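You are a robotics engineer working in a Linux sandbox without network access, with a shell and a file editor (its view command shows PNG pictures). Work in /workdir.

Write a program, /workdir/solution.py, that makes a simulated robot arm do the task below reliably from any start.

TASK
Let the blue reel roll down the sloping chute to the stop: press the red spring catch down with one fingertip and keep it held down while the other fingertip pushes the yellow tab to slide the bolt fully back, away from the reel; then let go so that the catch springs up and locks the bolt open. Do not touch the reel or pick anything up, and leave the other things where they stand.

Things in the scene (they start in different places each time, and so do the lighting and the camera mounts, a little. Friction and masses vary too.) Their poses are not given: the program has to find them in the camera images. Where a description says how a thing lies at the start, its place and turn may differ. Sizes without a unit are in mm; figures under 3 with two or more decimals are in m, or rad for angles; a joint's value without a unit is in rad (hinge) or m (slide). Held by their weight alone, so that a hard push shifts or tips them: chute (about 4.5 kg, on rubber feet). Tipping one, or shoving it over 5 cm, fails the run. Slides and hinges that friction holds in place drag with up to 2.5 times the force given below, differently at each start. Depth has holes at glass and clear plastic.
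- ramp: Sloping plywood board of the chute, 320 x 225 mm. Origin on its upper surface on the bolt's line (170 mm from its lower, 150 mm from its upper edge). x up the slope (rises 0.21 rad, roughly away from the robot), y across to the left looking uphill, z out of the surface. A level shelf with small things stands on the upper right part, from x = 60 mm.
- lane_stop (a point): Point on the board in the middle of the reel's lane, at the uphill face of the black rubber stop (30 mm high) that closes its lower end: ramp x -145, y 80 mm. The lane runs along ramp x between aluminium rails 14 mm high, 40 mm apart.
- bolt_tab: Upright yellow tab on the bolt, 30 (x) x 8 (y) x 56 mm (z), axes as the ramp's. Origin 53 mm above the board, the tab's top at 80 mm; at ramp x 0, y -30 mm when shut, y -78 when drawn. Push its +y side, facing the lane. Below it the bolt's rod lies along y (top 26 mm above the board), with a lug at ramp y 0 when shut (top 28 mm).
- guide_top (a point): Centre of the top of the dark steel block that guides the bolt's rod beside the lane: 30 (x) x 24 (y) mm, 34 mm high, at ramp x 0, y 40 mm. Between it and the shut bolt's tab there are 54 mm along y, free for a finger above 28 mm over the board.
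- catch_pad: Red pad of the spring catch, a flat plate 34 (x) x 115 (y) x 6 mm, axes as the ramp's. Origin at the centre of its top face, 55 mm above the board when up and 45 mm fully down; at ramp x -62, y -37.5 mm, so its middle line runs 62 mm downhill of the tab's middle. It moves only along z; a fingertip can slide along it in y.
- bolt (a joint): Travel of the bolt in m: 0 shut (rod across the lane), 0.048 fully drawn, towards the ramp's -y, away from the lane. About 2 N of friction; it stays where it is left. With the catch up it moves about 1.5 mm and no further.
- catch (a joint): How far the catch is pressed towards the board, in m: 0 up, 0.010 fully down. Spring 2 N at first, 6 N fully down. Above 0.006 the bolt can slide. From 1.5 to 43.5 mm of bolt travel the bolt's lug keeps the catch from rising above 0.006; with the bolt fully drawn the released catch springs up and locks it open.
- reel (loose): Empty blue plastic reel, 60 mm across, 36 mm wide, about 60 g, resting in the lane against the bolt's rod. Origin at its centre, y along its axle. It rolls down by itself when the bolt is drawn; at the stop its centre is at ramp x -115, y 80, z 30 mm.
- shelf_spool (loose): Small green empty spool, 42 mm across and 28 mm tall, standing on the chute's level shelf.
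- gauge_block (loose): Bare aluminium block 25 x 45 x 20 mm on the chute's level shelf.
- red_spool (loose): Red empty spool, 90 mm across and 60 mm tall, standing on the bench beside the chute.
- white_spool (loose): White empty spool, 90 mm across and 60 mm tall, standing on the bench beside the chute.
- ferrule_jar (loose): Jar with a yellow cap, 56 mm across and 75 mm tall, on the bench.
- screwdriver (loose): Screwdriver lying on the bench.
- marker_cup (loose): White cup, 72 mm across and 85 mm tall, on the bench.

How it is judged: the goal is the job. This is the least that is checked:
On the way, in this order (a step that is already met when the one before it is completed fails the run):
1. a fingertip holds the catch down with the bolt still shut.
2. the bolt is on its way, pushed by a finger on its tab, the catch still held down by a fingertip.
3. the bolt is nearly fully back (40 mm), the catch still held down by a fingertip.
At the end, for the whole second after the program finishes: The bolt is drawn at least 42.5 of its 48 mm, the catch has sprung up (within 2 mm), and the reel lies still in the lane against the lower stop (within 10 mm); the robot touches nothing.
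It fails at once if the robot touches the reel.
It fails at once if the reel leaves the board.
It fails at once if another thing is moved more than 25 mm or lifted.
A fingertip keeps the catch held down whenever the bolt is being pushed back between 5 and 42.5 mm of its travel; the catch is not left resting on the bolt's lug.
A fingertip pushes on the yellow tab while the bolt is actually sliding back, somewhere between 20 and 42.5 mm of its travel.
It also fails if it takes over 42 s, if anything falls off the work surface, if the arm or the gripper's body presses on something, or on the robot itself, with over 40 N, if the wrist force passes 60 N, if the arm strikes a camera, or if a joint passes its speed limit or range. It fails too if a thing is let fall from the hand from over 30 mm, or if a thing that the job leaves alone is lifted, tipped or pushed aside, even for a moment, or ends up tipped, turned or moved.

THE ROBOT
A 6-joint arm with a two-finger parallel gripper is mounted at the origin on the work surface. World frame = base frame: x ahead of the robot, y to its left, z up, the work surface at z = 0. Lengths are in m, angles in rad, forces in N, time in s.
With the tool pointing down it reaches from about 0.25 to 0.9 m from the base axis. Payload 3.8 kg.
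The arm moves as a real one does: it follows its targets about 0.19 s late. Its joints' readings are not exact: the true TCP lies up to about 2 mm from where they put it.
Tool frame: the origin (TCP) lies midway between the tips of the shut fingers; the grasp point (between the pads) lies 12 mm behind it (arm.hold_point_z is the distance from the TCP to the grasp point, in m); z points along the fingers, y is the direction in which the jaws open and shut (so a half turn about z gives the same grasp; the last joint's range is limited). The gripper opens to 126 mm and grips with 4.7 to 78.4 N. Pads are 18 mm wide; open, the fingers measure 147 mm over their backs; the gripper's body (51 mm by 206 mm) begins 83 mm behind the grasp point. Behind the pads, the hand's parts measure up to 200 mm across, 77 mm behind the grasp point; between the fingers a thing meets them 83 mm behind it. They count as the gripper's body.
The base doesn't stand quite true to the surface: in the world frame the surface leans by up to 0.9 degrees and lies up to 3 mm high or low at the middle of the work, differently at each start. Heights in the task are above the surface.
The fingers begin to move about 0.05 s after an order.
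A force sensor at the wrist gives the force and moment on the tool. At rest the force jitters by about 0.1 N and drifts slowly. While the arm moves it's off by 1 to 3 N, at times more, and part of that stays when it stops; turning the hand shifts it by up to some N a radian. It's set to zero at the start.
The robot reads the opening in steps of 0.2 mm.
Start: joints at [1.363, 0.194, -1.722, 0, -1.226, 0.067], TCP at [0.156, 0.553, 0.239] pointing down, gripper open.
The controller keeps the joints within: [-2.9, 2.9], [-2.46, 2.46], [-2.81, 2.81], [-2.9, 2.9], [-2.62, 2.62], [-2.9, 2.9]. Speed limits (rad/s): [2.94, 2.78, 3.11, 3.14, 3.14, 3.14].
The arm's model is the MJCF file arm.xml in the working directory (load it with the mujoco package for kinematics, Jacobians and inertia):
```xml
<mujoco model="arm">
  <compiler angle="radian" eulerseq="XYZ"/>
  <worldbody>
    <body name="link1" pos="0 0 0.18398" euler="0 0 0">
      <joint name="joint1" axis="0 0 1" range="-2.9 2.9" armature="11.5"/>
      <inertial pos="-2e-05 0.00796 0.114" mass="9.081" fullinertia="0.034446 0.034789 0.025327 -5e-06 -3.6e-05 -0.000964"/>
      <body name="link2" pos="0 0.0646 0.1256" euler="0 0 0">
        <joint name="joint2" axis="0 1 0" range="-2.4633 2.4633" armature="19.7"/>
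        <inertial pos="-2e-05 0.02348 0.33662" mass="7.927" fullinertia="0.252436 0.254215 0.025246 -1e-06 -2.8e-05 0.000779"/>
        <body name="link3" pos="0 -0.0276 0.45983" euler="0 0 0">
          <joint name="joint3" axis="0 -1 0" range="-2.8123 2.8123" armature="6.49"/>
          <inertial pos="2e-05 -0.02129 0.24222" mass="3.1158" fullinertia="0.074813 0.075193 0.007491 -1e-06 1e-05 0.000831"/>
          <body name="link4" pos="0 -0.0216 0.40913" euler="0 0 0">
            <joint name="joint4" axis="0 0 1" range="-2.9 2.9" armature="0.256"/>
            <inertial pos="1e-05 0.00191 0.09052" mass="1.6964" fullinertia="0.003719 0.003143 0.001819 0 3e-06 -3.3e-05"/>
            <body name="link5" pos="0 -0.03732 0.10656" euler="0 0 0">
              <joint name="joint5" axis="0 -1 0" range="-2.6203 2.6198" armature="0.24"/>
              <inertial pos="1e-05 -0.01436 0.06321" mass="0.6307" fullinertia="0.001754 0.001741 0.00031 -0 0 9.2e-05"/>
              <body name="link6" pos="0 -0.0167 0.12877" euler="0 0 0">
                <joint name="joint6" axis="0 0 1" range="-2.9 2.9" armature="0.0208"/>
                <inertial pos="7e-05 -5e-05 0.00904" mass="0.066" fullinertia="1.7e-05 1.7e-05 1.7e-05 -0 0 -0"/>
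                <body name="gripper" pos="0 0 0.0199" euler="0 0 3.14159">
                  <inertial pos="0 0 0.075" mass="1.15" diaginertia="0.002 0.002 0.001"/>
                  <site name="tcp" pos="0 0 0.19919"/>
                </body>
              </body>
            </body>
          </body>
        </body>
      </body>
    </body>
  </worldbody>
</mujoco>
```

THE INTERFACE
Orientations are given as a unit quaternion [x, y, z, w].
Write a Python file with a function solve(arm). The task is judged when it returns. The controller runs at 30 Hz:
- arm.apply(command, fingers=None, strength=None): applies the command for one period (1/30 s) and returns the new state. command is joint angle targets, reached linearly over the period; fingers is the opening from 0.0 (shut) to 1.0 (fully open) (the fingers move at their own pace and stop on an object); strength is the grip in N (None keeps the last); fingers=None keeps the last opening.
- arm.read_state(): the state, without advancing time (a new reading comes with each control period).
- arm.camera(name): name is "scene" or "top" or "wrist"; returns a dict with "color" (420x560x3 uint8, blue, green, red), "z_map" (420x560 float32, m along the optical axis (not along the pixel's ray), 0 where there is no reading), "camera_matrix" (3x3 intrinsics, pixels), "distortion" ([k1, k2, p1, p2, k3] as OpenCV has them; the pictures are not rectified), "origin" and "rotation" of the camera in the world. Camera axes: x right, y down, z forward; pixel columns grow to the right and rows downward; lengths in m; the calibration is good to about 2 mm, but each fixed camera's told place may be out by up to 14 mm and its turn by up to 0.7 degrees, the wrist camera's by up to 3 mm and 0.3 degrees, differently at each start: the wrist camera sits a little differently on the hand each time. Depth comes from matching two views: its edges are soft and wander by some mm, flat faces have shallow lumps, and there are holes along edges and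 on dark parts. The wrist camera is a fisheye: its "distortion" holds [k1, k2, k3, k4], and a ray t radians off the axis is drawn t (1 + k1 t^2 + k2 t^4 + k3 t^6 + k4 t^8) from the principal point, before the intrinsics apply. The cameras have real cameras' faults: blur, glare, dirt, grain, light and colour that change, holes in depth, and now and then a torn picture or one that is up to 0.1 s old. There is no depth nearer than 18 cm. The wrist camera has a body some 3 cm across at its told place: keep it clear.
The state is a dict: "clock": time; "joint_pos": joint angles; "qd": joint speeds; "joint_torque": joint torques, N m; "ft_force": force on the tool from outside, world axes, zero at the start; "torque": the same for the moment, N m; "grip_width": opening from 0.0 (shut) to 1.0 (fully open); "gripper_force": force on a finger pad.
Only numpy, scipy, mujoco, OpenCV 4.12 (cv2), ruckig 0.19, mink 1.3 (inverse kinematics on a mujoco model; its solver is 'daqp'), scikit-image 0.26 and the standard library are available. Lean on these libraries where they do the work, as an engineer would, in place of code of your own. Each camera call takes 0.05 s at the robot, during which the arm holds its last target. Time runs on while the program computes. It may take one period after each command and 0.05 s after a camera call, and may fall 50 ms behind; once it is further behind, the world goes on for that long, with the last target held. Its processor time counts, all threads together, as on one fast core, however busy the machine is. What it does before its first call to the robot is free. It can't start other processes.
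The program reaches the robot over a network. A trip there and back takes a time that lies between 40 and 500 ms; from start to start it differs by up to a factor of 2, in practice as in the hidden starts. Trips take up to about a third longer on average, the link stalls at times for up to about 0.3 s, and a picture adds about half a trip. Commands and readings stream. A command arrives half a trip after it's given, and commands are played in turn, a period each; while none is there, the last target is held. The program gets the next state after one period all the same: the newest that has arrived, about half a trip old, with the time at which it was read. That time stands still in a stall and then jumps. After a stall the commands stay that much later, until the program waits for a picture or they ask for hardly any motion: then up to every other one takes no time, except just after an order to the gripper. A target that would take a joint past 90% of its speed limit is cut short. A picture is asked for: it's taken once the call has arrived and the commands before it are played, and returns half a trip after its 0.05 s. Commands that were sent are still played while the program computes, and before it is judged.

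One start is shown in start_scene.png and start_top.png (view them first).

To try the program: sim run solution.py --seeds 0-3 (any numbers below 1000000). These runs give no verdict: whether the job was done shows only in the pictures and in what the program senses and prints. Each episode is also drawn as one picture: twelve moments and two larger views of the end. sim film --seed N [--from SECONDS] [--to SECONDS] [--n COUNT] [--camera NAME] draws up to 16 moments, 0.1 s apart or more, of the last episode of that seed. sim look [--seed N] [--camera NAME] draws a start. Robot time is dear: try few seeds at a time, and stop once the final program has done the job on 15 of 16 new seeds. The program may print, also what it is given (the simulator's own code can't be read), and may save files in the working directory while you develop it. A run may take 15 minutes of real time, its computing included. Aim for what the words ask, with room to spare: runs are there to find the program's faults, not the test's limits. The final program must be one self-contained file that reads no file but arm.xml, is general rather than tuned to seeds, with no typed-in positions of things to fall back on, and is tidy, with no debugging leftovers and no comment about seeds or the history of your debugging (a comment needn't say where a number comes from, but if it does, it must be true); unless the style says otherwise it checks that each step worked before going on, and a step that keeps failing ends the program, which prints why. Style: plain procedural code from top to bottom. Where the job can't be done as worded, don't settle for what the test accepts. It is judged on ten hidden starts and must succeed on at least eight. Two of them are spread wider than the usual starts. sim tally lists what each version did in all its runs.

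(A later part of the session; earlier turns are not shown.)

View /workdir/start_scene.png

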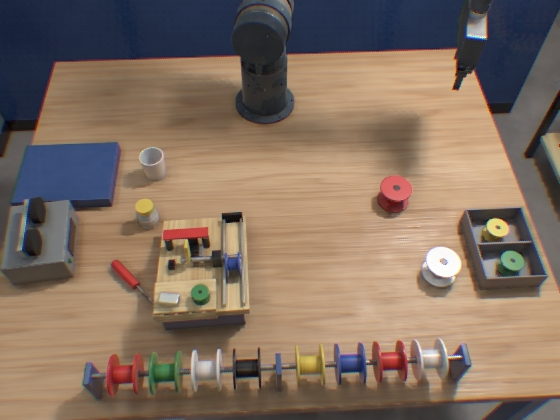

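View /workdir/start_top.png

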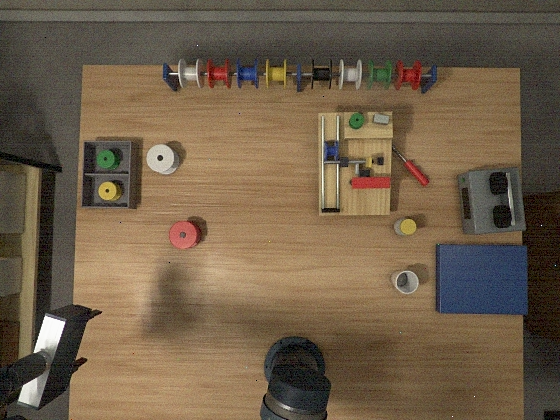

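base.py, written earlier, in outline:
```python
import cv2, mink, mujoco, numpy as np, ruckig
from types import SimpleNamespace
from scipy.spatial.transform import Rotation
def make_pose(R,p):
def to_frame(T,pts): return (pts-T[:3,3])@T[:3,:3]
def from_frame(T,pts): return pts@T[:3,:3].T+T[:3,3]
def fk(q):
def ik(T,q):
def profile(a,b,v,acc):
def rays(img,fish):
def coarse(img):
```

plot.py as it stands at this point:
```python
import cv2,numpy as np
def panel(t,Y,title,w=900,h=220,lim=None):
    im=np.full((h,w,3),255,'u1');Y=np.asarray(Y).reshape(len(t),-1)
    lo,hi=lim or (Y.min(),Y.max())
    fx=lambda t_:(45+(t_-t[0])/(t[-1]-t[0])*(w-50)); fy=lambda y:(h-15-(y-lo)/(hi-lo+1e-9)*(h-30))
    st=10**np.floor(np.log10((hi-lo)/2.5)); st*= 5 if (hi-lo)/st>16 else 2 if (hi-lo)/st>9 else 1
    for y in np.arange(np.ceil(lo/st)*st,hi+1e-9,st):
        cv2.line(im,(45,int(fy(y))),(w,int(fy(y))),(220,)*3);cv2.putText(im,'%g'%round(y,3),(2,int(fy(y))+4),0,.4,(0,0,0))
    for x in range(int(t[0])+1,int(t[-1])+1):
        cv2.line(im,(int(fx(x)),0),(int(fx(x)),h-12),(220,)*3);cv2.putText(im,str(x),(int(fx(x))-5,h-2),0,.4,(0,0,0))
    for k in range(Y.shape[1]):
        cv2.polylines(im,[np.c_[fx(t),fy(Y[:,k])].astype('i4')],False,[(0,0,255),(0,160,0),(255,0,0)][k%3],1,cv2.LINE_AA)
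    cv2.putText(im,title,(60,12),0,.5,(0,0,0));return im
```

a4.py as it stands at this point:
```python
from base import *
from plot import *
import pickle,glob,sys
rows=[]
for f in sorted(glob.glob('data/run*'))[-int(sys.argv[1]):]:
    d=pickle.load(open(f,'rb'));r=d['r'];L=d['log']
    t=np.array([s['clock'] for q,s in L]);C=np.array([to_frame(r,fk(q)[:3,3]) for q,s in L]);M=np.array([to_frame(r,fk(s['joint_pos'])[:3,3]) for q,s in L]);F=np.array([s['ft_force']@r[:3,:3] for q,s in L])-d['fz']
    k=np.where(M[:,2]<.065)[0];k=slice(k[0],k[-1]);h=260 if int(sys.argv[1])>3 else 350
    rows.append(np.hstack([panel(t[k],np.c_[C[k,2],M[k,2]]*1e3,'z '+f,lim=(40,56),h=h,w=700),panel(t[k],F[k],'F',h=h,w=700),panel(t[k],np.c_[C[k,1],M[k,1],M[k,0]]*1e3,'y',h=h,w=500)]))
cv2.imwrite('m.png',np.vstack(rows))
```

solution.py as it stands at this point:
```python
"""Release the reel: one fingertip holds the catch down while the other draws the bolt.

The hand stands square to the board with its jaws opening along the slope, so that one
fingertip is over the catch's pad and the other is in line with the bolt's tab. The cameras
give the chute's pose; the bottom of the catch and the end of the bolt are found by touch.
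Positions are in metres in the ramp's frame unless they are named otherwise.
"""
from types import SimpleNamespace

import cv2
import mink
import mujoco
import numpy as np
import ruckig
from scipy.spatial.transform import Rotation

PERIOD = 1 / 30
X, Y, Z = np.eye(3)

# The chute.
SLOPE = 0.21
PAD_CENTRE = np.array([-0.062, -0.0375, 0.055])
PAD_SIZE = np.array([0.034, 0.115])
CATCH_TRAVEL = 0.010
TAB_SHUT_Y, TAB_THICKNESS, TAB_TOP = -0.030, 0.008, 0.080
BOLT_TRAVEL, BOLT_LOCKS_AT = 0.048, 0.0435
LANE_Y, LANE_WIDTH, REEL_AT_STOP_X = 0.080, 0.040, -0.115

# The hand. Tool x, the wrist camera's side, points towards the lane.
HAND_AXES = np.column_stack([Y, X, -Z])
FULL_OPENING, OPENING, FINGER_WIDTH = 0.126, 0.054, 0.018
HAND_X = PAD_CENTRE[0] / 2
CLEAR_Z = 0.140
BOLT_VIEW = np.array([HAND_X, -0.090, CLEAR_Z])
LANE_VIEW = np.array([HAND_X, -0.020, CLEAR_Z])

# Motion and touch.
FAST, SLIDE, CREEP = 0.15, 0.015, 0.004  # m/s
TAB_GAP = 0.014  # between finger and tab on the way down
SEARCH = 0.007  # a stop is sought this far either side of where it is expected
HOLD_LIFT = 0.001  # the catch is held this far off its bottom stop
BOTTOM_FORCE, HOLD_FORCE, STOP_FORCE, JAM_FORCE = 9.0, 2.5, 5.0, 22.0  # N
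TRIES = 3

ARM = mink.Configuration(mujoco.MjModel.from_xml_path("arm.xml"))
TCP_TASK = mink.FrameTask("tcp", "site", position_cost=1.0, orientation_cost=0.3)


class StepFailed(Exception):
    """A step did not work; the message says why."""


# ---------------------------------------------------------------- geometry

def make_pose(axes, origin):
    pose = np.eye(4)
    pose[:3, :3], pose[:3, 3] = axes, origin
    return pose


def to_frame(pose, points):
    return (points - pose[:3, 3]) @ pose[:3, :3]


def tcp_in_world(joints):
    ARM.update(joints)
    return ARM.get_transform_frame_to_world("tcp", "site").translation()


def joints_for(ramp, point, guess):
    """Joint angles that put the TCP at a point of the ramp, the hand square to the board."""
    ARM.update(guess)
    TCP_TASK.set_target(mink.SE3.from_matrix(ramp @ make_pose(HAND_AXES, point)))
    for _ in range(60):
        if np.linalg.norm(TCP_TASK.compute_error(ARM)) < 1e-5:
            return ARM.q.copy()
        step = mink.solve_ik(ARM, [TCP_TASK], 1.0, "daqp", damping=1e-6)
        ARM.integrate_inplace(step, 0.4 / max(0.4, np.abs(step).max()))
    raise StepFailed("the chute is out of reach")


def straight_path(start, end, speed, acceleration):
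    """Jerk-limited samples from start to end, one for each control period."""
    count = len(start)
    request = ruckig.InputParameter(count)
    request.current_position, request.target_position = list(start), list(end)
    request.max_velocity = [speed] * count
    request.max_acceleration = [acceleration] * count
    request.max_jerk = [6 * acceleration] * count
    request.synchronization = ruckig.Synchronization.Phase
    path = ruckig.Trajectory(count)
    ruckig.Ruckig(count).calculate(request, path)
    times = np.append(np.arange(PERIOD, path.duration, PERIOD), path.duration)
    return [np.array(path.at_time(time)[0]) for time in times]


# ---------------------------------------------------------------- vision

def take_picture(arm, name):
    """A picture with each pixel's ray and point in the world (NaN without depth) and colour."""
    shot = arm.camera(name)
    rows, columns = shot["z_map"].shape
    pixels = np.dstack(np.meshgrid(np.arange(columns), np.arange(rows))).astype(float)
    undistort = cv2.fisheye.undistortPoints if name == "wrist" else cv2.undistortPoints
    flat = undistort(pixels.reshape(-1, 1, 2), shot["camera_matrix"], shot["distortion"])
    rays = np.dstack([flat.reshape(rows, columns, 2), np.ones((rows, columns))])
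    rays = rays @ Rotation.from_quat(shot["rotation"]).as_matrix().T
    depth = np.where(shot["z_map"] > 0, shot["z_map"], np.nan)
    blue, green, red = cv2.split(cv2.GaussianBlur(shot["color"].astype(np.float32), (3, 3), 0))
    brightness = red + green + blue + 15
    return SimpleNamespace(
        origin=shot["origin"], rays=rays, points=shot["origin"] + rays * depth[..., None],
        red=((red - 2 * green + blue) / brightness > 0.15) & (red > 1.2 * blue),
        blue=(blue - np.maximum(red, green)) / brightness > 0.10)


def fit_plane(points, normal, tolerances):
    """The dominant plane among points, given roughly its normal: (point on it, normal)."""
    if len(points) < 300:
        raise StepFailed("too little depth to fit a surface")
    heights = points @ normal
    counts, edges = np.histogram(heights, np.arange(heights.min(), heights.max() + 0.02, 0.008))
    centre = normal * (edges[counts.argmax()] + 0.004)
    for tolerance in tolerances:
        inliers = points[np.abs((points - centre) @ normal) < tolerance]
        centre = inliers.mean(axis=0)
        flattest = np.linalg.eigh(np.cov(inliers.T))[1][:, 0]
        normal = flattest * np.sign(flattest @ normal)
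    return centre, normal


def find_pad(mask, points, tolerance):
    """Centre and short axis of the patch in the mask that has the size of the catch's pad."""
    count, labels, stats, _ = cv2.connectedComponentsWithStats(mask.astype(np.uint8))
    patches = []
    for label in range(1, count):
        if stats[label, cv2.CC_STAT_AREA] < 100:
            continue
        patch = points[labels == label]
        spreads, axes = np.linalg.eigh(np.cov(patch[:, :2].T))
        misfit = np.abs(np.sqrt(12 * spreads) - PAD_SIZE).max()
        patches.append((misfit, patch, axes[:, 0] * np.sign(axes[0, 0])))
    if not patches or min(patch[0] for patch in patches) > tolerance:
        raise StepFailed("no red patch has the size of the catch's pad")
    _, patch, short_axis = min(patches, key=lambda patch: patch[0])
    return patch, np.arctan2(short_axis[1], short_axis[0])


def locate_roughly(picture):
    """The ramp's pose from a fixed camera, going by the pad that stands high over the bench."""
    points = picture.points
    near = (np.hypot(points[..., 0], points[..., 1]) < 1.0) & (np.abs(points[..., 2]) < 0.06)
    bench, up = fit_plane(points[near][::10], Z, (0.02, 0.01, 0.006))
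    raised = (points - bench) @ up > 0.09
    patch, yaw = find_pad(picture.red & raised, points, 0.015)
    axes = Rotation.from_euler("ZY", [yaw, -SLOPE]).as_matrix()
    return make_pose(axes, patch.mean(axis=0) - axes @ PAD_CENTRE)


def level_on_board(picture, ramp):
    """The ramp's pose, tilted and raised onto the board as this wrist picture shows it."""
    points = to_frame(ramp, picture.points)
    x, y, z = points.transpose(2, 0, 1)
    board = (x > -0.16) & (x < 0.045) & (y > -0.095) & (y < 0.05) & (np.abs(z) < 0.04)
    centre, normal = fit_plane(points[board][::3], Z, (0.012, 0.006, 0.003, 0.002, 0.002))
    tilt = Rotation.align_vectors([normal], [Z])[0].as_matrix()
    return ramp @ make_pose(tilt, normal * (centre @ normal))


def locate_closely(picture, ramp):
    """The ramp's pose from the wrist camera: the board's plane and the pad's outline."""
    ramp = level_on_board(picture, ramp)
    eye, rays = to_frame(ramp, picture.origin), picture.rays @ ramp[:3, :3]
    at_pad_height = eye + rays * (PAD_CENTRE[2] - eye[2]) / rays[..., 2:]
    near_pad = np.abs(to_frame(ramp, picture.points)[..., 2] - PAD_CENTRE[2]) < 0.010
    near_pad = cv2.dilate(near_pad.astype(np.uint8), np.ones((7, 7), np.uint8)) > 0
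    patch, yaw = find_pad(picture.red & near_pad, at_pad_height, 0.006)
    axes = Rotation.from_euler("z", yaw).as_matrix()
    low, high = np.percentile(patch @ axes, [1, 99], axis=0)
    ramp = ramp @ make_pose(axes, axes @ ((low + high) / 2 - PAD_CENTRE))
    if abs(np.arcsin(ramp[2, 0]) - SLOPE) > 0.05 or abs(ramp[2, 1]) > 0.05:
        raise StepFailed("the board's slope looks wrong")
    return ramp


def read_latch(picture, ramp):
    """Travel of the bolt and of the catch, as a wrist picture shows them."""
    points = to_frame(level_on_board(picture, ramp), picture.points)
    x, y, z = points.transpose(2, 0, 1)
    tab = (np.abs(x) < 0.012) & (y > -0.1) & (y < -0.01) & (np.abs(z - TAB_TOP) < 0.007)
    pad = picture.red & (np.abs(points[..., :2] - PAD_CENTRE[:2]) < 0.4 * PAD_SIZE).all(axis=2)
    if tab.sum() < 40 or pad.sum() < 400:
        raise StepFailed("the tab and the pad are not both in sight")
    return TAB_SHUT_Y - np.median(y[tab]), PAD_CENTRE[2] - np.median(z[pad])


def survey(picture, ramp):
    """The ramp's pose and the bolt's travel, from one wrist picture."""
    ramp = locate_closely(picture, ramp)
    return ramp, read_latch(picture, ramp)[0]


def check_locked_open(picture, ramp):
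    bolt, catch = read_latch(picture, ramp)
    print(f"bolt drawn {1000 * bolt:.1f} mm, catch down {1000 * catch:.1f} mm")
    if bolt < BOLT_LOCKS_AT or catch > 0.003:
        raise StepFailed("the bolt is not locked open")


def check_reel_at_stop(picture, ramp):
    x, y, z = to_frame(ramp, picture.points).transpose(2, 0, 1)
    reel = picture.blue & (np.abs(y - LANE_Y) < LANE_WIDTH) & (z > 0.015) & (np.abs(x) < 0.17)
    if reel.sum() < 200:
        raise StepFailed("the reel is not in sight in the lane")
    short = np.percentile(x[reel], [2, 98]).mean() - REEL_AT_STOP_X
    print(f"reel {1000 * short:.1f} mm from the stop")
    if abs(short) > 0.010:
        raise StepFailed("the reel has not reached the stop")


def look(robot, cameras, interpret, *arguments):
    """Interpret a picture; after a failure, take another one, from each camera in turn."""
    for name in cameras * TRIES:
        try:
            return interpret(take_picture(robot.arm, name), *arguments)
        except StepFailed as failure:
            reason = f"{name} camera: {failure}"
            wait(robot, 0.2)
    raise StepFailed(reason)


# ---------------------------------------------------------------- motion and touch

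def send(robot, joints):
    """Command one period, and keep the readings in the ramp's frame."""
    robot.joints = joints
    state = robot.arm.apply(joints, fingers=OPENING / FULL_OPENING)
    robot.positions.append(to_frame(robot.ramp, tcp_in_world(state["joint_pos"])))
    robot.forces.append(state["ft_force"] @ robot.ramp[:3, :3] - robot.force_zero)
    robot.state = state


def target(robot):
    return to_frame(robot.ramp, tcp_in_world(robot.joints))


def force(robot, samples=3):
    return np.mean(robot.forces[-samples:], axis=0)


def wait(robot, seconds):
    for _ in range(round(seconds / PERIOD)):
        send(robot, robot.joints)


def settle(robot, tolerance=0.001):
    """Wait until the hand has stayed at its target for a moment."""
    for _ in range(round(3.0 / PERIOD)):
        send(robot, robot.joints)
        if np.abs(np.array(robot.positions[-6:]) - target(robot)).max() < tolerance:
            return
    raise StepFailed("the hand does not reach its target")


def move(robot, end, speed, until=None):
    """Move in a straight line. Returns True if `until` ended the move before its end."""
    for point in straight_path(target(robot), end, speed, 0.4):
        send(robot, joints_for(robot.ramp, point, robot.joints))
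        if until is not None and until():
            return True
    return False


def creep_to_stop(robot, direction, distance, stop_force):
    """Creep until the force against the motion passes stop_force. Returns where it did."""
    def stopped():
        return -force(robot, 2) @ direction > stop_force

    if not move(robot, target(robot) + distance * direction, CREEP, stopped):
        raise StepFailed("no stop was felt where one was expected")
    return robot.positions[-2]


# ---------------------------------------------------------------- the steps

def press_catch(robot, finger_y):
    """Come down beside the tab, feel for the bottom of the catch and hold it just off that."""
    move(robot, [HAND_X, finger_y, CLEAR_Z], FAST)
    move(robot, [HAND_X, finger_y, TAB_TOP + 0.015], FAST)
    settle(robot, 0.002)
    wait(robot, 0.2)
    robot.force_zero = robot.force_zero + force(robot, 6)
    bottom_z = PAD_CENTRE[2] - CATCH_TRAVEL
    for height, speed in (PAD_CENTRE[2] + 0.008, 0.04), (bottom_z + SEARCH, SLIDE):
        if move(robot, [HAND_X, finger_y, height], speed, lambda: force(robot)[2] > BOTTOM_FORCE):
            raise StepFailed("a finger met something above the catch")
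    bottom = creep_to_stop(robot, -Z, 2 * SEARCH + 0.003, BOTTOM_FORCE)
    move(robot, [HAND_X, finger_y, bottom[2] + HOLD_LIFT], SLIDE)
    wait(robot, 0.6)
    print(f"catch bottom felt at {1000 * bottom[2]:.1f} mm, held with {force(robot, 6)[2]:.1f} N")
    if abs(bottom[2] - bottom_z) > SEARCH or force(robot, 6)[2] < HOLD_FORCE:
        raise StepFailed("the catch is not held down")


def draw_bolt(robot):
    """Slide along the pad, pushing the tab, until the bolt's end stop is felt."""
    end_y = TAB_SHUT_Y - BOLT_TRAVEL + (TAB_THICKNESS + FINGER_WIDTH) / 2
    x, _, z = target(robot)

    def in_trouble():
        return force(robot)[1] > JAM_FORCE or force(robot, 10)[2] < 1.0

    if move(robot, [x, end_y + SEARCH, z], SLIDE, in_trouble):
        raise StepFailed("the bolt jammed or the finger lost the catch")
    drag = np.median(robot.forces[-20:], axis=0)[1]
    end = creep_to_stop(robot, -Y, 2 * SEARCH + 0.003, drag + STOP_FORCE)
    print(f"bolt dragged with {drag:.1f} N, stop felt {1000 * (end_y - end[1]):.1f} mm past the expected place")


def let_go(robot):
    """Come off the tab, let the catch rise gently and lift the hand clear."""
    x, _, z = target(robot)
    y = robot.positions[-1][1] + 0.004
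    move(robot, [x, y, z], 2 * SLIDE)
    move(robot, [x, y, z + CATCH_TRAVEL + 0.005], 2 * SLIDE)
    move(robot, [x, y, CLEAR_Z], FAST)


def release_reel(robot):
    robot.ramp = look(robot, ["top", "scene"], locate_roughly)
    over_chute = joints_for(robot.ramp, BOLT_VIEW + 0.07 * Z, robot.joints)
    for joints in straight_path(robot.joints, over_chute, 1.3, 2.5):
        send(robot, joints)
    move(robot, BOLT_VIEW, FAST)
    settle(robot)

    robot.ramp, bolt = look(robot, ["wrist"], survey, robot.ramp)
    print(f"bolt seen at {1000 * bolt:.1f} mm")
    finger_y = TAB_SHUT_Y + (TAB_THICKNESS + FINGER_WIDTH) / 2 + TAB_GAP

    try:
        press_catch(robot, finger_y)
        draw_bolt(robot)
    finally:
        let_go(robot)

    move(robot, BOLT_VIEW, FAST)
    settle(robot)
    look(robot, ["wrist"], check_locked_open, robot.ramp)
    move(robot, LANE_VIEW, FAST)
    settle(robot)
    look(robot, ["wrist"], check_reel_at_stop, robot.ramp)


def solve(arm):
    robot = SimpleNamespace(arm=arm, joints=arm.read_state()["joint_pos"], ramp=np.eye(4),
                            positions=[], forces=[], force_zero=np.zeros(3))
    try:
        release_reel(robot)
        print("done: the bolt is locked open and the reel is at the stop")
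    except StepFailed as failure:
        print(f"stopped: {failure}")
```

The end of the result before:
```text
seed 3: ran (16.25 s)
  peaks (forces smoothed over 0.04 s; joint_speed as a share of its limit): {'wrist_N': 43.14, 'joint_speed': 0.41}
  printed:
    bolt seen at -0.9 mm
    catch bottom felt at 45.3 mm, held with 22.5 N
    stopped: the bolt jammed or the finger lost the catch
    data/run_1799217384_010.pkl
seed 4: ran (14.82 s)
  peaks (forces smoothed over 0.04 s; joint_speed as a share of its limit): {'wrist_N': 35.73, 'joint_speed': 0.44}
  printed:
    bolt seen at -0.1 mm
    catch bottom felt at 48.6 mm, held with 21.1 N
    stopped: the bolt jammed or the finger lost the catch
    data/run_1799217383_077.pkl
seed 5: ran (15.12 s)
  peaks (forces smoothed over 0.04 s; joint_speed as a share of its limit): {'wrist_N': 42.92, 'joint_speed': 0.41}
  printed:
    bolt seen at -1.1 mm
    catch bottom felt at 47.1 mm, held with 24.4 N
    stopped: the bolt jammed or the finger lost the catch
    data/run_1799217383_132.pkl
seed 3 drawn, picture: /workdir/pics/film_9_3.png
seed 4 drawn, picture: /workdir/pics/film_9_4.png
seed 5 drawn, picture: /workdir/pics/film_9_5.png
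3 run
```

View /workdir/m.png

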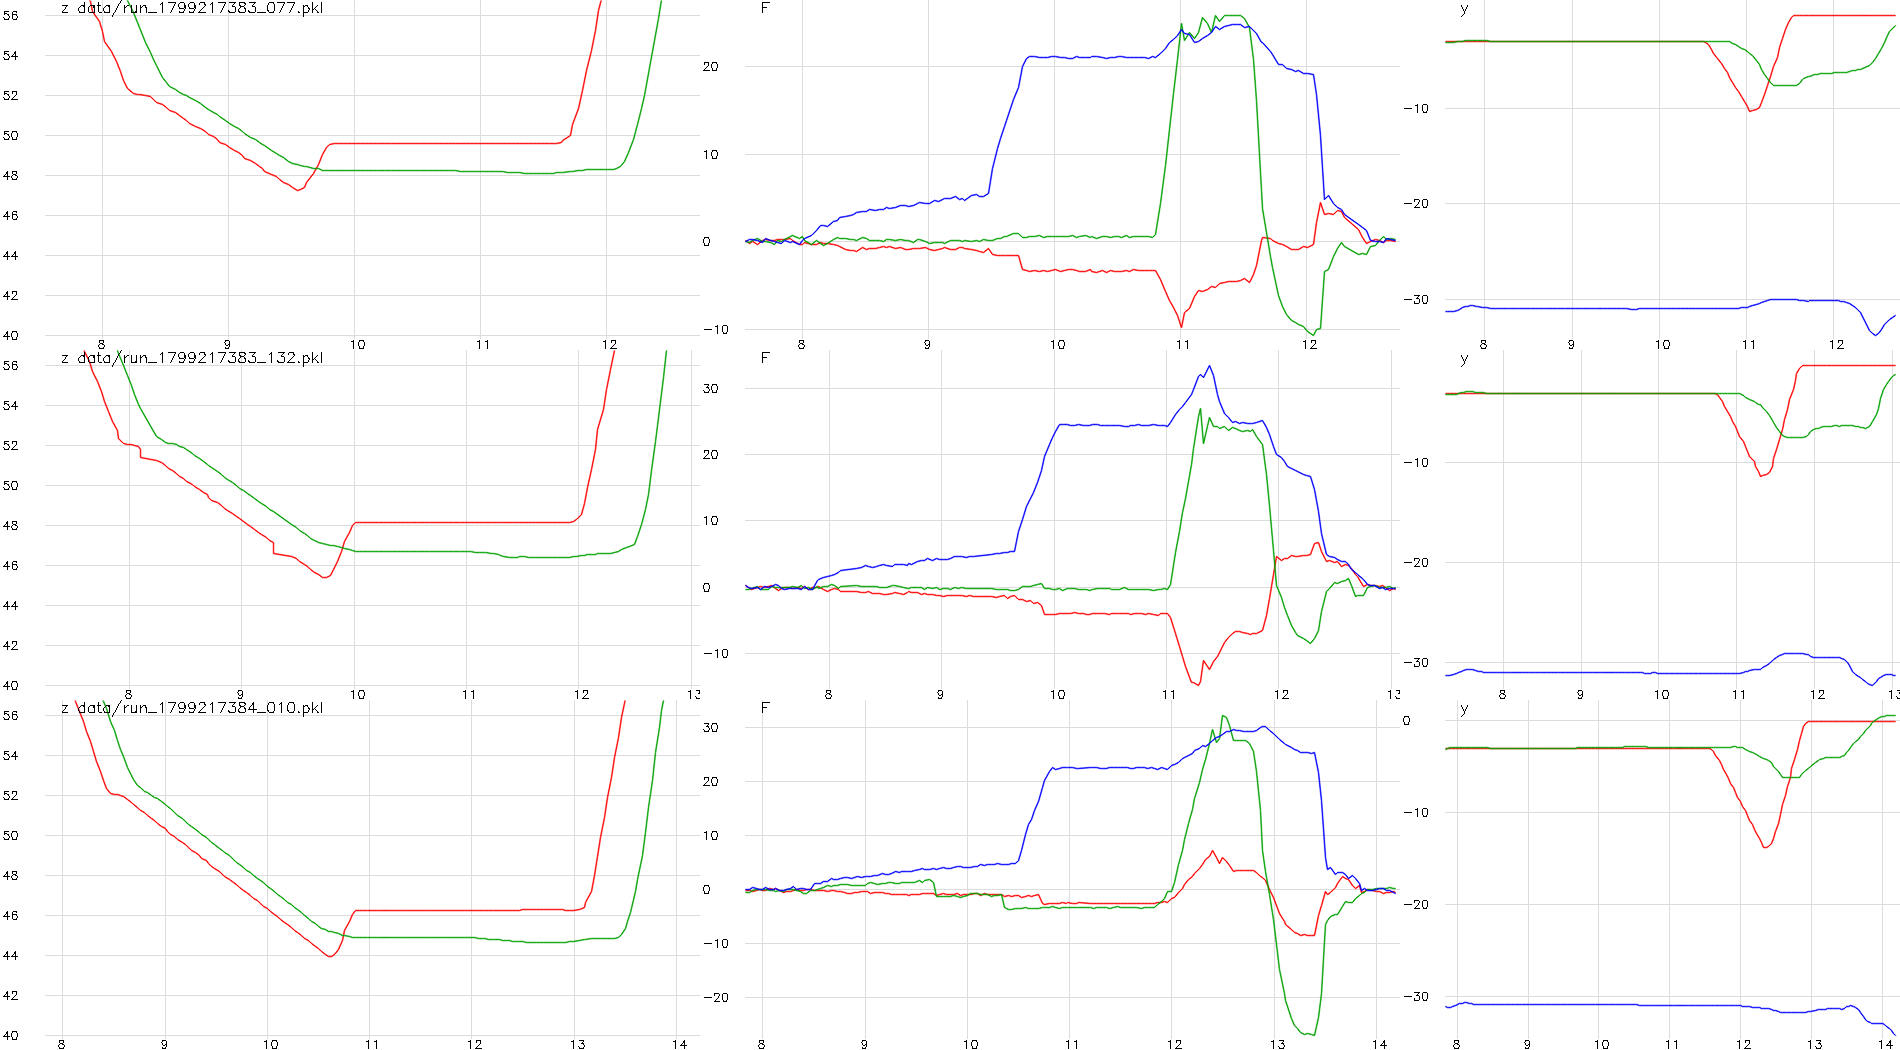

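```bash
cd /workdir; cat > a5.py <<'E'
from base import *
from plot import *
import pickle,glob,sys
D=mujoco.MjData(MODEL)
cols=[]
for f in sorted(glob.glob('data/view*'))[:2]:
    d=pickle.load(open(f,'rb'));L=d['log']
    t=np.array([s['clock'] for q,s in L]);C=np.array([q for q,s in L]);M=np.array([s['joint_pos'] for q,s in L]);T=np.array([s['joint_torque'] for q,s in L]);V=np.array([s['qd'] for q,s in L])
    G=[]
    for q in M:
        D.qpos[:]=q;mujoco.mj_forward(MODEL,D);G.append(D.qfrc_bias.copy())
    T=T-np.array(G);k=t>6
    cols.append(np.vstack([panel(t[k],(np.c_[C[k,j],M[k,j]]-M[k,j][0])*1e3,'q%d'%(j+1),w=560) for j in range(6)]))
    cols.append(np.vstack([panel(t[k],T[k,j],'tau%d'%(j+1),w=500) for j in range(6)]))
cv2.imwrite('m.png',np.hstack(cols))
E
python3 a5.py
```

View /workdir/m.png

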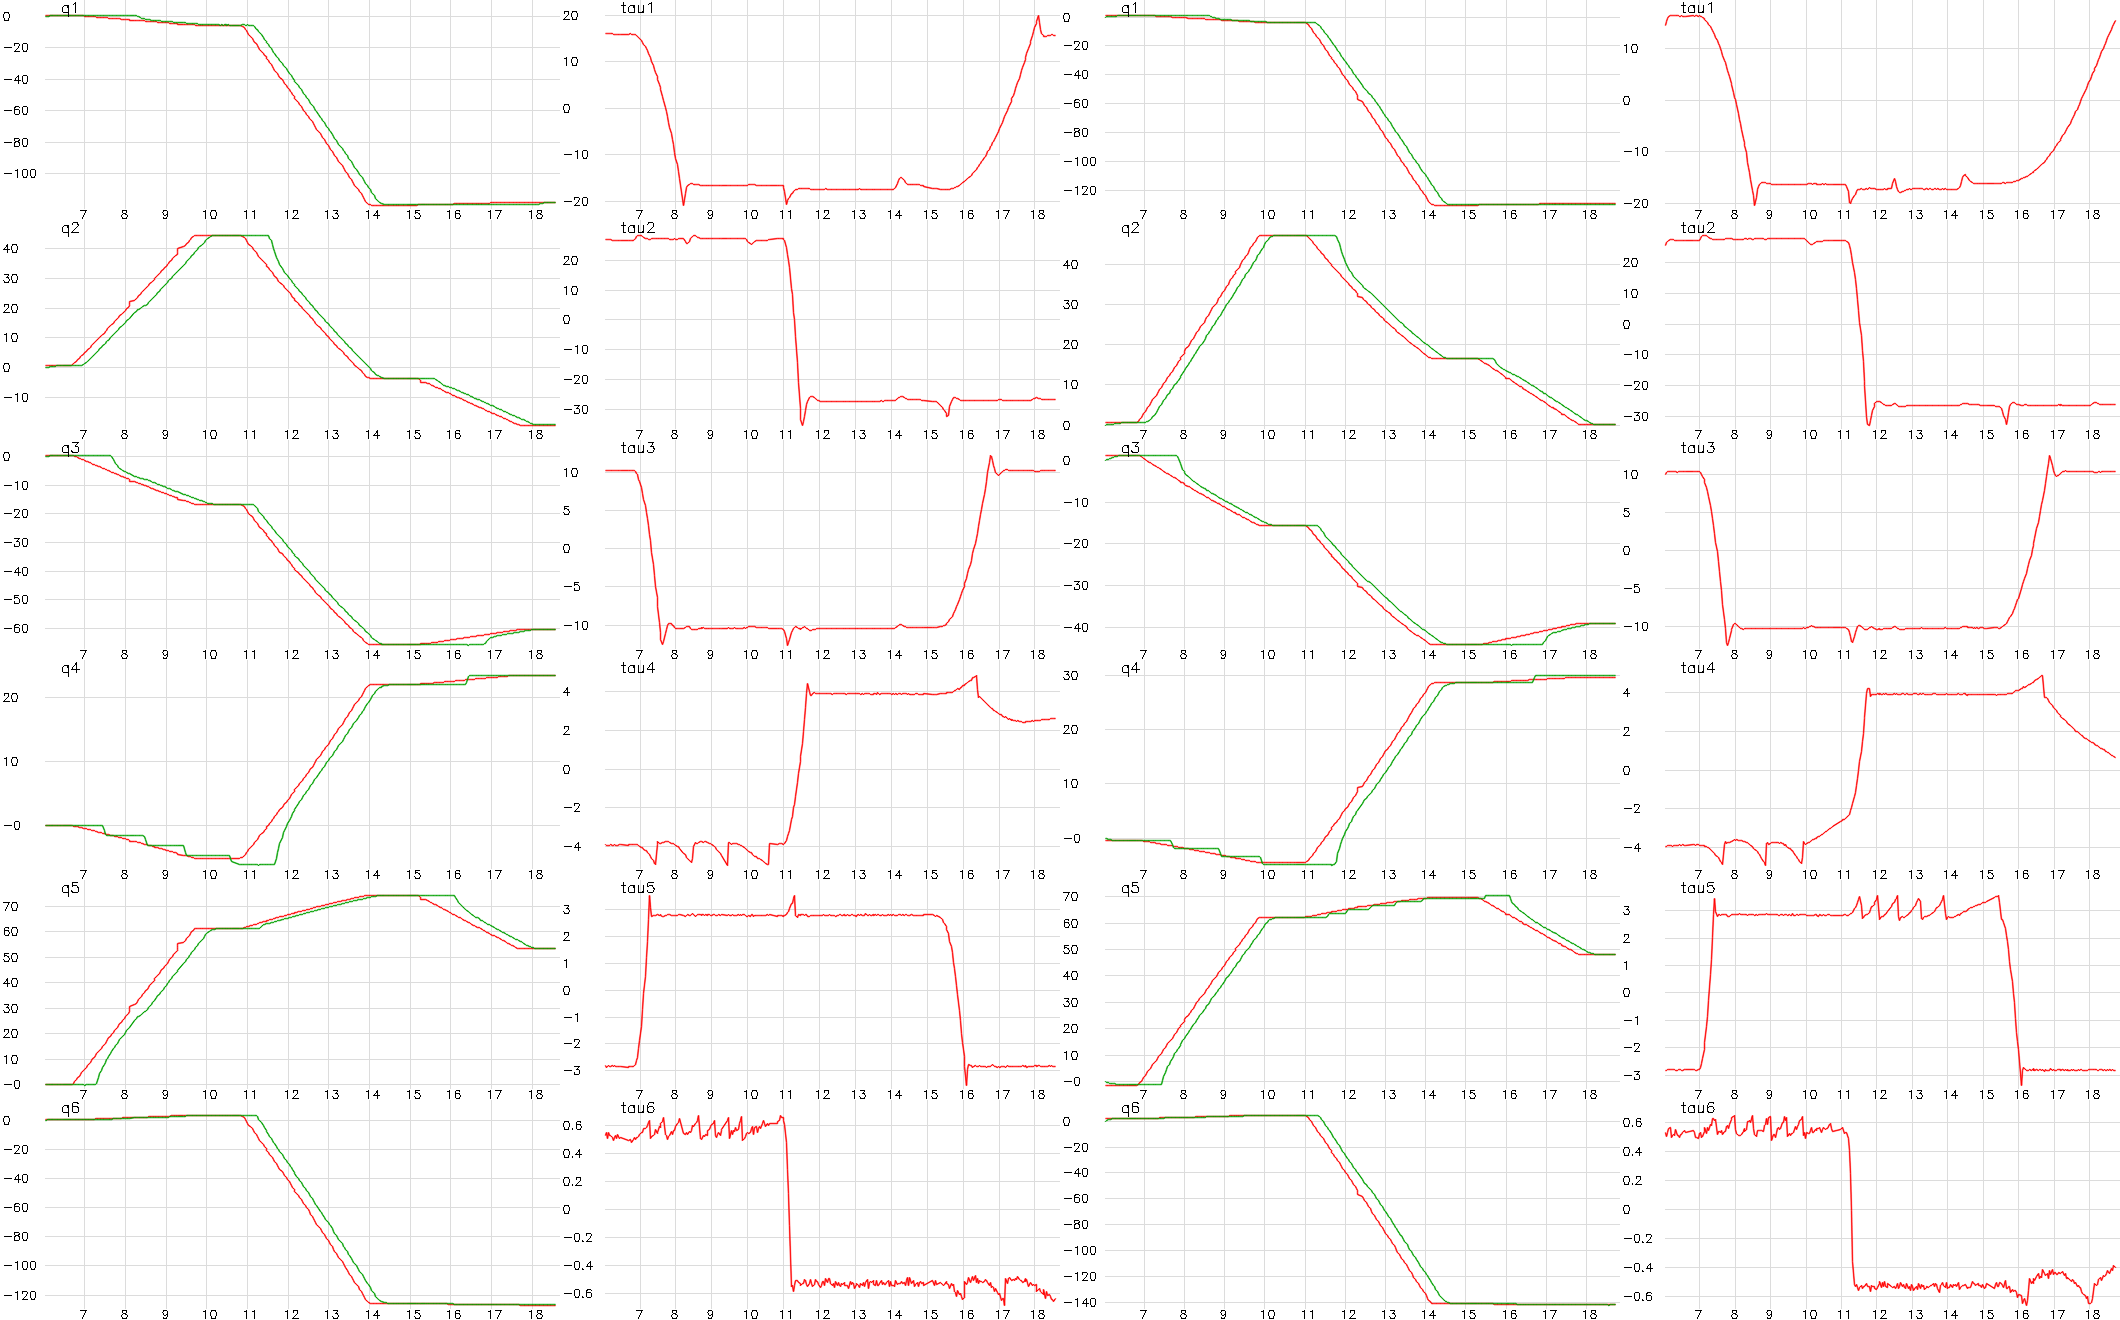

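```bash
cd /workdir; cat > a6.py <<'E'
from base import *
import pickle,glob
from scipy.optimize import least_squares
from scipy.signal import lfilter
np.set_printoptions(precision=3,suppress=True)
D=mujoco.MjData(MODEL)
for f in sorted(glob.glob('data/view*')):
    d=pickle.load(open(f,'rb'));L=d['log']
    t=np.array([s['clock'] for q,s in L]);C=np.array([q for q,s in L]);M=np.array([s['joint_pos'] for q,s in L]);T=np.array([s['joint_torque'] for q,s in L]);V=np.array([s['qd'] for q,s in L])
    G=[]
    for q in M:
        D.qpos[:]=q;mujoco.mj_forward(MODEL,D);G.append(D.qfrc_bias.copy())
    T=T-np.array(G);print(f)
    # stuck phases: torque against the command alone, command index as time
    for j in range(6):
        stuck=np.abs(np.diff(M[:,j]))<3e-5
        i=150;out=[]
        while i<len(stuck):
            if not stuck[i]: i+=1;continue
            e=i
            while e<len(stuck) and stuck[e]: e+=1
            if e-i>15 and abs(T[e,j]-T[i,j])>1.2*np.median(abs(T[:,j])):
                a=max(i,e-60); 
                while a<e and (np.diff(t[a:e+1])>.12).any(): a+=1
                idx=np.arange(a,e+1);best=None
                if len(idx)>10:
                  for lag in np.arange(3,13,.25):
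                    tt=t[idx]-t[idx[0]]
                    c=np.interp(idx[0]+tt*30-lag,np.arange(len(C)),C[:,j])-M[idx,j]
                    A=np.c_[c,np.r_[0,np.cumsum((c[1:]+c[:-1])/2*np.diff(tt))],np.ones(len(c))]
                    x=np.linalg.lstsq(A,T[idx,j],rcond=None)[0];r=np.std(A@x-T[idx,j])
                    if best is None or r<best[0]:best=r,lag,x
                  print(' j',j+1,'t',t[e],'res %.3f lag %.2f'%best[:2],best[2], 'F',np.median(abs(T[200:,j])))
            i=e+1
E
python3 a6.py
```

```text
data/view_1799217210500.pkl
 j 1 t 18.1 res 0.016 lag 7.00 [ 1513.063 15725.894   -15.935] F 16.542885603577176
 j 2 t 11.475 res 0.043 lag 5.00 [ 3040.182 23323.825    26.894] F 27.083134519187723
 j 3 t 16.7667 res 0.028 lag 3.00 [ -481.231 10145.871   -10.32 ] F 10.369254899818293
 j 4 t 11.675 res 0.105 lag 9.00 [1173.37  1967.617   -5.357] F 3.8948508586332826
 j 5 t 7.2667 res 0.014 lag 5.25 [ 211.952 2913.681   -2.835] F 2.802393654075435
 j 5 t 16.0917 res 0.025 lag 5.00 [ -33.807 2662.233    2.783] F 2.802393654075435
data/view_1799217210662.pkl
 j 1 t 8.5583 res 0.028 lag 4.75 [ 1887.074 15492.363    16.153] F 16.057441276991675
 j 1 t 18.7083 res 0.019 lag 5.75 [ 1726.433 15654.905   -12.661] F 16.057441276991675
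 j 2 t 11.7333 res 0.074 lag 4.25 [ 2826.404 22654.745    26.633] F 26.37871060924559
 j 3 t 7.7583 res 0.029 lag 5.50 [1382.78  9946.889   10.373] F 10.201309036504236
 j 3 t 16.875 res 0.040 lag 5.50 [1506.682 9361.663  -10.163] F 10.201309036504236
 j 4 t 11.7333 res 0.018 lag 5.00 [ 268.503 3237.757   -2.78 ] F 3.897907877326265
 j 5 t 7.3917 res 0.016 lag 5.25 [ 186.723 2899.512   -2.788] F 2.836684919820715
 j 6 t 11.3167 res 0.011 lag 3.75 [ -16.77  1854.831    0.548] F 0.53138499075125
data/view_1799217210703.pkl
 j 1 t 11.4583 res 0.057 lag 5.50 [ 2106.953 16840.602     5.312] F 16.579723194188567
 j 2 t 7.6083 res 0.289 lag 5.00 [ 4359.87  16945.774   -26.898] F 26.39708749350542
 j 2 t 16.3917 res 0.026 lag 3.50 [ 2218.241 23324.652    26.319] F 26.39708749350542
 j 4 t 11.825 res 0.011 lag 6.50 [ 360.866 3215.126   -2.197] F 3.6561460653573317
 j 5 t 12.8917 res 0.018 lag 7.50 [ 458.316 2506.186    2.754] F 2.838557179072086
 j 6 t 18.8417 res 0.016 lag 4.00 [ 119.457 1317.498   -0.361] F 0.4752416530733939
```

```bash
cd /workdir; python3 - <<'E'
s=open('solution.py').read()
def between(a,b,new):
    global s
    i=s.index(a);j=s.index(b,i);s=s[:i]+new+s[j:]
between('# Motion and touch.','ARM = mink','''# The joints' sliding friction (N m) and the servos' integral gains (N m / rad s), both
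# fitted to logged joint torques. The last joint's friction is too small to matter.
JOINT_FRICTION = np.array([16.4, 26.6, 10.3, 3.8, 2.8, 0.0])
INTEGRAL_GAIN = np.array([15700, 23000, 10000, 3200, 2800, 1500])

# Motion and touch.
FAST, SLIDE, FEEL, CREEP = 0.15, 0.015, 0.008, 0.0025  # m/s
TAB_GAP = 0.014  # between finger and tab on the way down
SEARCH = 0.008  # a contact is sought this far either side of where it is expected
HOLD_LIFT = 0.0016  # the catch is held this far off its bottom stop, for the finger to slide
TOUCH_FORCE, HOLD_FORCE, BOTTOM_FORCE = 1.5, 2.0, 8.5  # N, on the catch
STOP_FORCE, JAM_FORCE = 4.0, 22.0  # N, along the bolt
PICTURE_TRIES = 3
LAST_RETRY_TIME = 22.0  # s; a later attempt would not end in time

''')
s=s.replace('cameras * TRIES','cameras * PICTURE_TRIES')
between('def send(','def wait(','''def send(robot, joints, offset=0.0):
    """Command one period, and keep the readings in the ramp's frame."""
    robot.joints = joints
    state = robot.arm.apply(joints + offset, fingers=OPENING / FULL_OPENING)
    robot.stale = robot.stale + 1 if state["clock"] == robot.state["clock"] else 0
    robot.state = state
    robot.positions.append(to_frame(robot.ramp, tcp_in_world(state["joint_pos"])))
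    robot.forces.append(state["ft_force"] @ robot.ramp[:3, :3] - robot.force_zero)


def target(robot):
    return to_frame(robot.ramp, tcp_in_world(robot.joints))


def force(robot, samples=3):
    return np.mean(robot.forces[-samples:], axis=0)


''')
between('def move(','# ---------------------------------------------------------------- the steps','''def move(robot, end, speed, until=None):
    """Move in a straight line. Returns True if `until` ended the move before its end."""
    for point in straight_path(target(robot), end, speed, 0.4):
        send(robot, joints_for(robot.ramp, point, robot.joints))
        if until is not None and until():
            return True
    return False


def feel_for(robot, what, direction, distance, speed, threshold):
    """Advance until the force against the motion passes the threshold; returns where it did."""
    start = target(robot)
    for point in straight_path(start, start + distance * direction, speed, 0.4):
        send(robot, joints_for(robot.ramp, point, robot.joints))
        while robot.stale > 1:  # never advance blind while the link stalls
            send(robot, robot.joints)
        if -force(robot) @ direction > threshold:
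            return robot.positions[-2]
    raise StepFailed(f"{what} was not felt where it should be")


def take_up_friction(robot, end):
    """Wind the servos up, short of moving, so that all joints start towards `end` together.

    Otherwise a joint that has to reverse sticks for a while, and the hand leaves its line
    by more than the catch allows.
    """
    heading = np.sign(joints_for(robot.ramp, end, robot.joints) - robot.joints)
    ARM.update(robot.state["joint_pos"])
    mujoco.mj_forward(ARM.model, ARM.data)
    jacobian = np.zeros((3, 6))
    mujoco.mj_jacSite(ARM.model, ARM.data, jacobian, None, ARM.model.site("tcp").id)
    contact = jacobian.T @ robot.ramp[:3, :3] @ force(robot)
    against_friction = robot.state["joint_torque"] - ARM.data.qfrc_bias + contact
    wind_up = (0.9 * JOINT_FRICTION * heading - against_friction) / INTEGRAL_GAIN
    shares = np.arange(18, 0, -1)
    for share in shares / shares.sum():
        send(robot, robot.joints, wind_up * share / PERIOD)


''')
between('def press_catch(','def solve(','''def go_to_view(robot, viewpoint):
    move(robot, viewpoint, FAST)
    settle(robot)


def press_catch(robot, bolt):
    """Come down beside the tab, press the catch to its bottom and hold it just off that."""
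    y = TAB_SHUT_Y - bolt + TAB_TO_FINGER + TAB_GAP
    move(robot, [HAND_X, y, CLEAR_Z], FAST)
    move(robot, [HAND_X, y, TAB_TOP + 0.015], FAST)
    settle(robot, 0.002)
    robot.force_zero = robot.force_zero + force(robot, 5)
    wait(robot, 0.1)
    above_pad = [HAND_X, y, PAD_CENTRE[2] + SEARCH]
    if move(robot, above_pad, 2 * SLIDE, lambda: force(robot)[2] > BOTTOM_FORCE):
        raise StepFailed("a finger met something above the catch")
    feel_for(robot, "the catch", -Z, 2 * SEARCH + 0.005, FEEL, TOUCH_FORCE)
    reach = target(robot)[2] - (PAD_CENTRE[2] - CATCH_TRAVEL - SEARCH)
    bottom = feel_for(robot, "the catch's bottom", -Z, reach, CREEP, BOTTOM_FORCE)[2]
    hold = [HAND_X, y, bottom + HOLD_LIFT]
    move(robot, [HAND_X, y, bottom], SLIDE)
    take_up_friction(robot, hold)
    move(robot, hold, FEEL)
    settle(robot, 0.001)
    holding = force(robot, 6)[2]
    print(f"catch's bottom felt at {1000 * bottom:.1f} mm, held with {holding:.1f} N")
    if abs(bottom - PAD_CENTRE[2] + CATCH_TRAVEL) > SEARCH:
        raise StepFailed("the catch did not go all the way down")
    if not HOLD_FORCE < holding < BOTTOM_FORCE:
        raise StepFailed("the finger does not feel the catch's spring")


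def draw_bolt(robot):
    """Slide along the pad, pushing the tab, until the bolt's end stop is felt."""
    x, _, z = target(robot)
    drawn_y = TAB_SHUT_Y - BOLT_TRAVEL + TAB_TO_FINGER
    nearly_drawn = [x, drawn_y + SEARCH, z]

    def in_trouble():
        return force(robot)[1] > JAM_FORCE or force(robot, 15)[2] < 0.5

    take_up_friction(robot, nearly_drawn)
    if move(robot, nearly_drawn, SLIDE, in_trouble):
        raise StepFailed("the bolt jammed or the finger lost the catch")
    drag = np.median(robot.forces[-20:], axis=0)[1]
    end = feel_for(robot, "the bolt's stop", -Y, 2 * SEARCH, CREEP, drag + STOP_FORCE)
    print(f"bolt drawn against {drag:.1f} N, stop felt {1000 * (drawn_y - end[1]):+.1f} mm on")


def let_go(robot):
    """Come off the tab while the catch rises gently, and lift the hand clear."""
    move(robot, target(robot) + 0.006 * Y + (CATCH_TRAVEL + 0.002) * Z, 2 * SLIDE)
    x, y, _ = target(robot)
    move(robot, [x, y, CLEAR_Z], FAST)


def open_latch(robot):
    """One attempt at the latch. It starts and ends with the hand at BOLT_VIEW."""
    robot.ramp, bolt = look(robot, ["wrist"], survey, robot.ramp)
    try:
        press_catch(robot, bolt)
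        draw_bolt(robot)
    finally:
        let_go(robot)
        go_to_view(robot, BOLT_VIEW)
    look(robot, ["wrist"], check_locked_open, robot.ramp)


def release_reel(robot):
    robot.ramp = look(robot, ["top", "scene"], locate_roughly)
    over_chute = joints_for(robot.ramp, BOLT_VIEW + 0.07 * Z, robot.joints)
    for joints in straight_path(robot.joints, over_chute, 1.3, 2.5):
        send(robot, joints)
    go_to_view(robot, BOLT_VIEW)

    for attempts_left in (2, 1, 0):
        try:
            open_latch(robot)
            break
        except StepFailed as failure:
            if not attempts_left or robot.state["clock"] > LAST_RETRY_TIME:
                raise
            print(f"trying again: {failure}")

    go_to_view(robot, LANE_VIEW)
    look(robot, ["wrist"], check_reel_at_stop, robot.ramp)


''')
s=s.replace('''    robot = SimpleNamespace(arm=arm, joints=arm.read_state()["joint_pos"], ramp=np.eye(4),
                            positions=[], forces=[], force_zero=np.zeros(3))''','''    state = arm.read_state()
    robot = SimpleNamespace(arm=arm, state=state, stale=0, joints=state["joint_pos"],
                            ramp=np.eye(4), positions=[], forces=[], force_zero=np.zeros(3))''')
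s=s.replace("HAND_X = PAD","TAB_TO_FINGER = (TAB_THICKNESS + FINGER_WIDTH) / 2\nHAND_X = PAD")
open('solution.py','w').write(s)
E
cat solution.py tail.py > dev.py; sim run dev.py --seeds 3-5; python3 a4.py 3
```

View /workdir/m.png

```text
seed 3: ran (37.1 s, 0.05 s of it while the program computed)
  peaks (forces smoothed over 0.04 s; joint_speed as a share of its limit): {'wrist_N': 17.36, 'joint_speed': 0.41}
  printed:
    trying again: the hand does not reach its target
    stopped: the hand does not reach its target
    data/run_1799217589_010.pkl
seed 4: ran (36.15 s)
  peaks (forces smoothed over 0.04 s; joint_speed as a share of its limit): {'wrist_N': 16.38, 'joint_speed': 0.44}
  printed:
    trying again: the hand does not reach its target
    stopped: the hand does not reach its target
    data/run_1799217589_077.pkl
seed 5: ran (35.8 s)
  peaks (forces smoothed over 0.04 s; joint_speed as a share of its limit): {'wrist_N': 16.13, 'joint_speed': 0.41}
  printed:
    trying again: the hand does not reach its target
    stopped: the hand does not reach its target
    data/run_1799217588_132.pkl
seed 3 drawn, picture: /workdir/pics/film_12_3.png
seed 4 drawn, picture: /workdir/pics/film_12_4.png
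seed 5 drawn, picture: /workdir/pics/film_12_5.png
3 run
```

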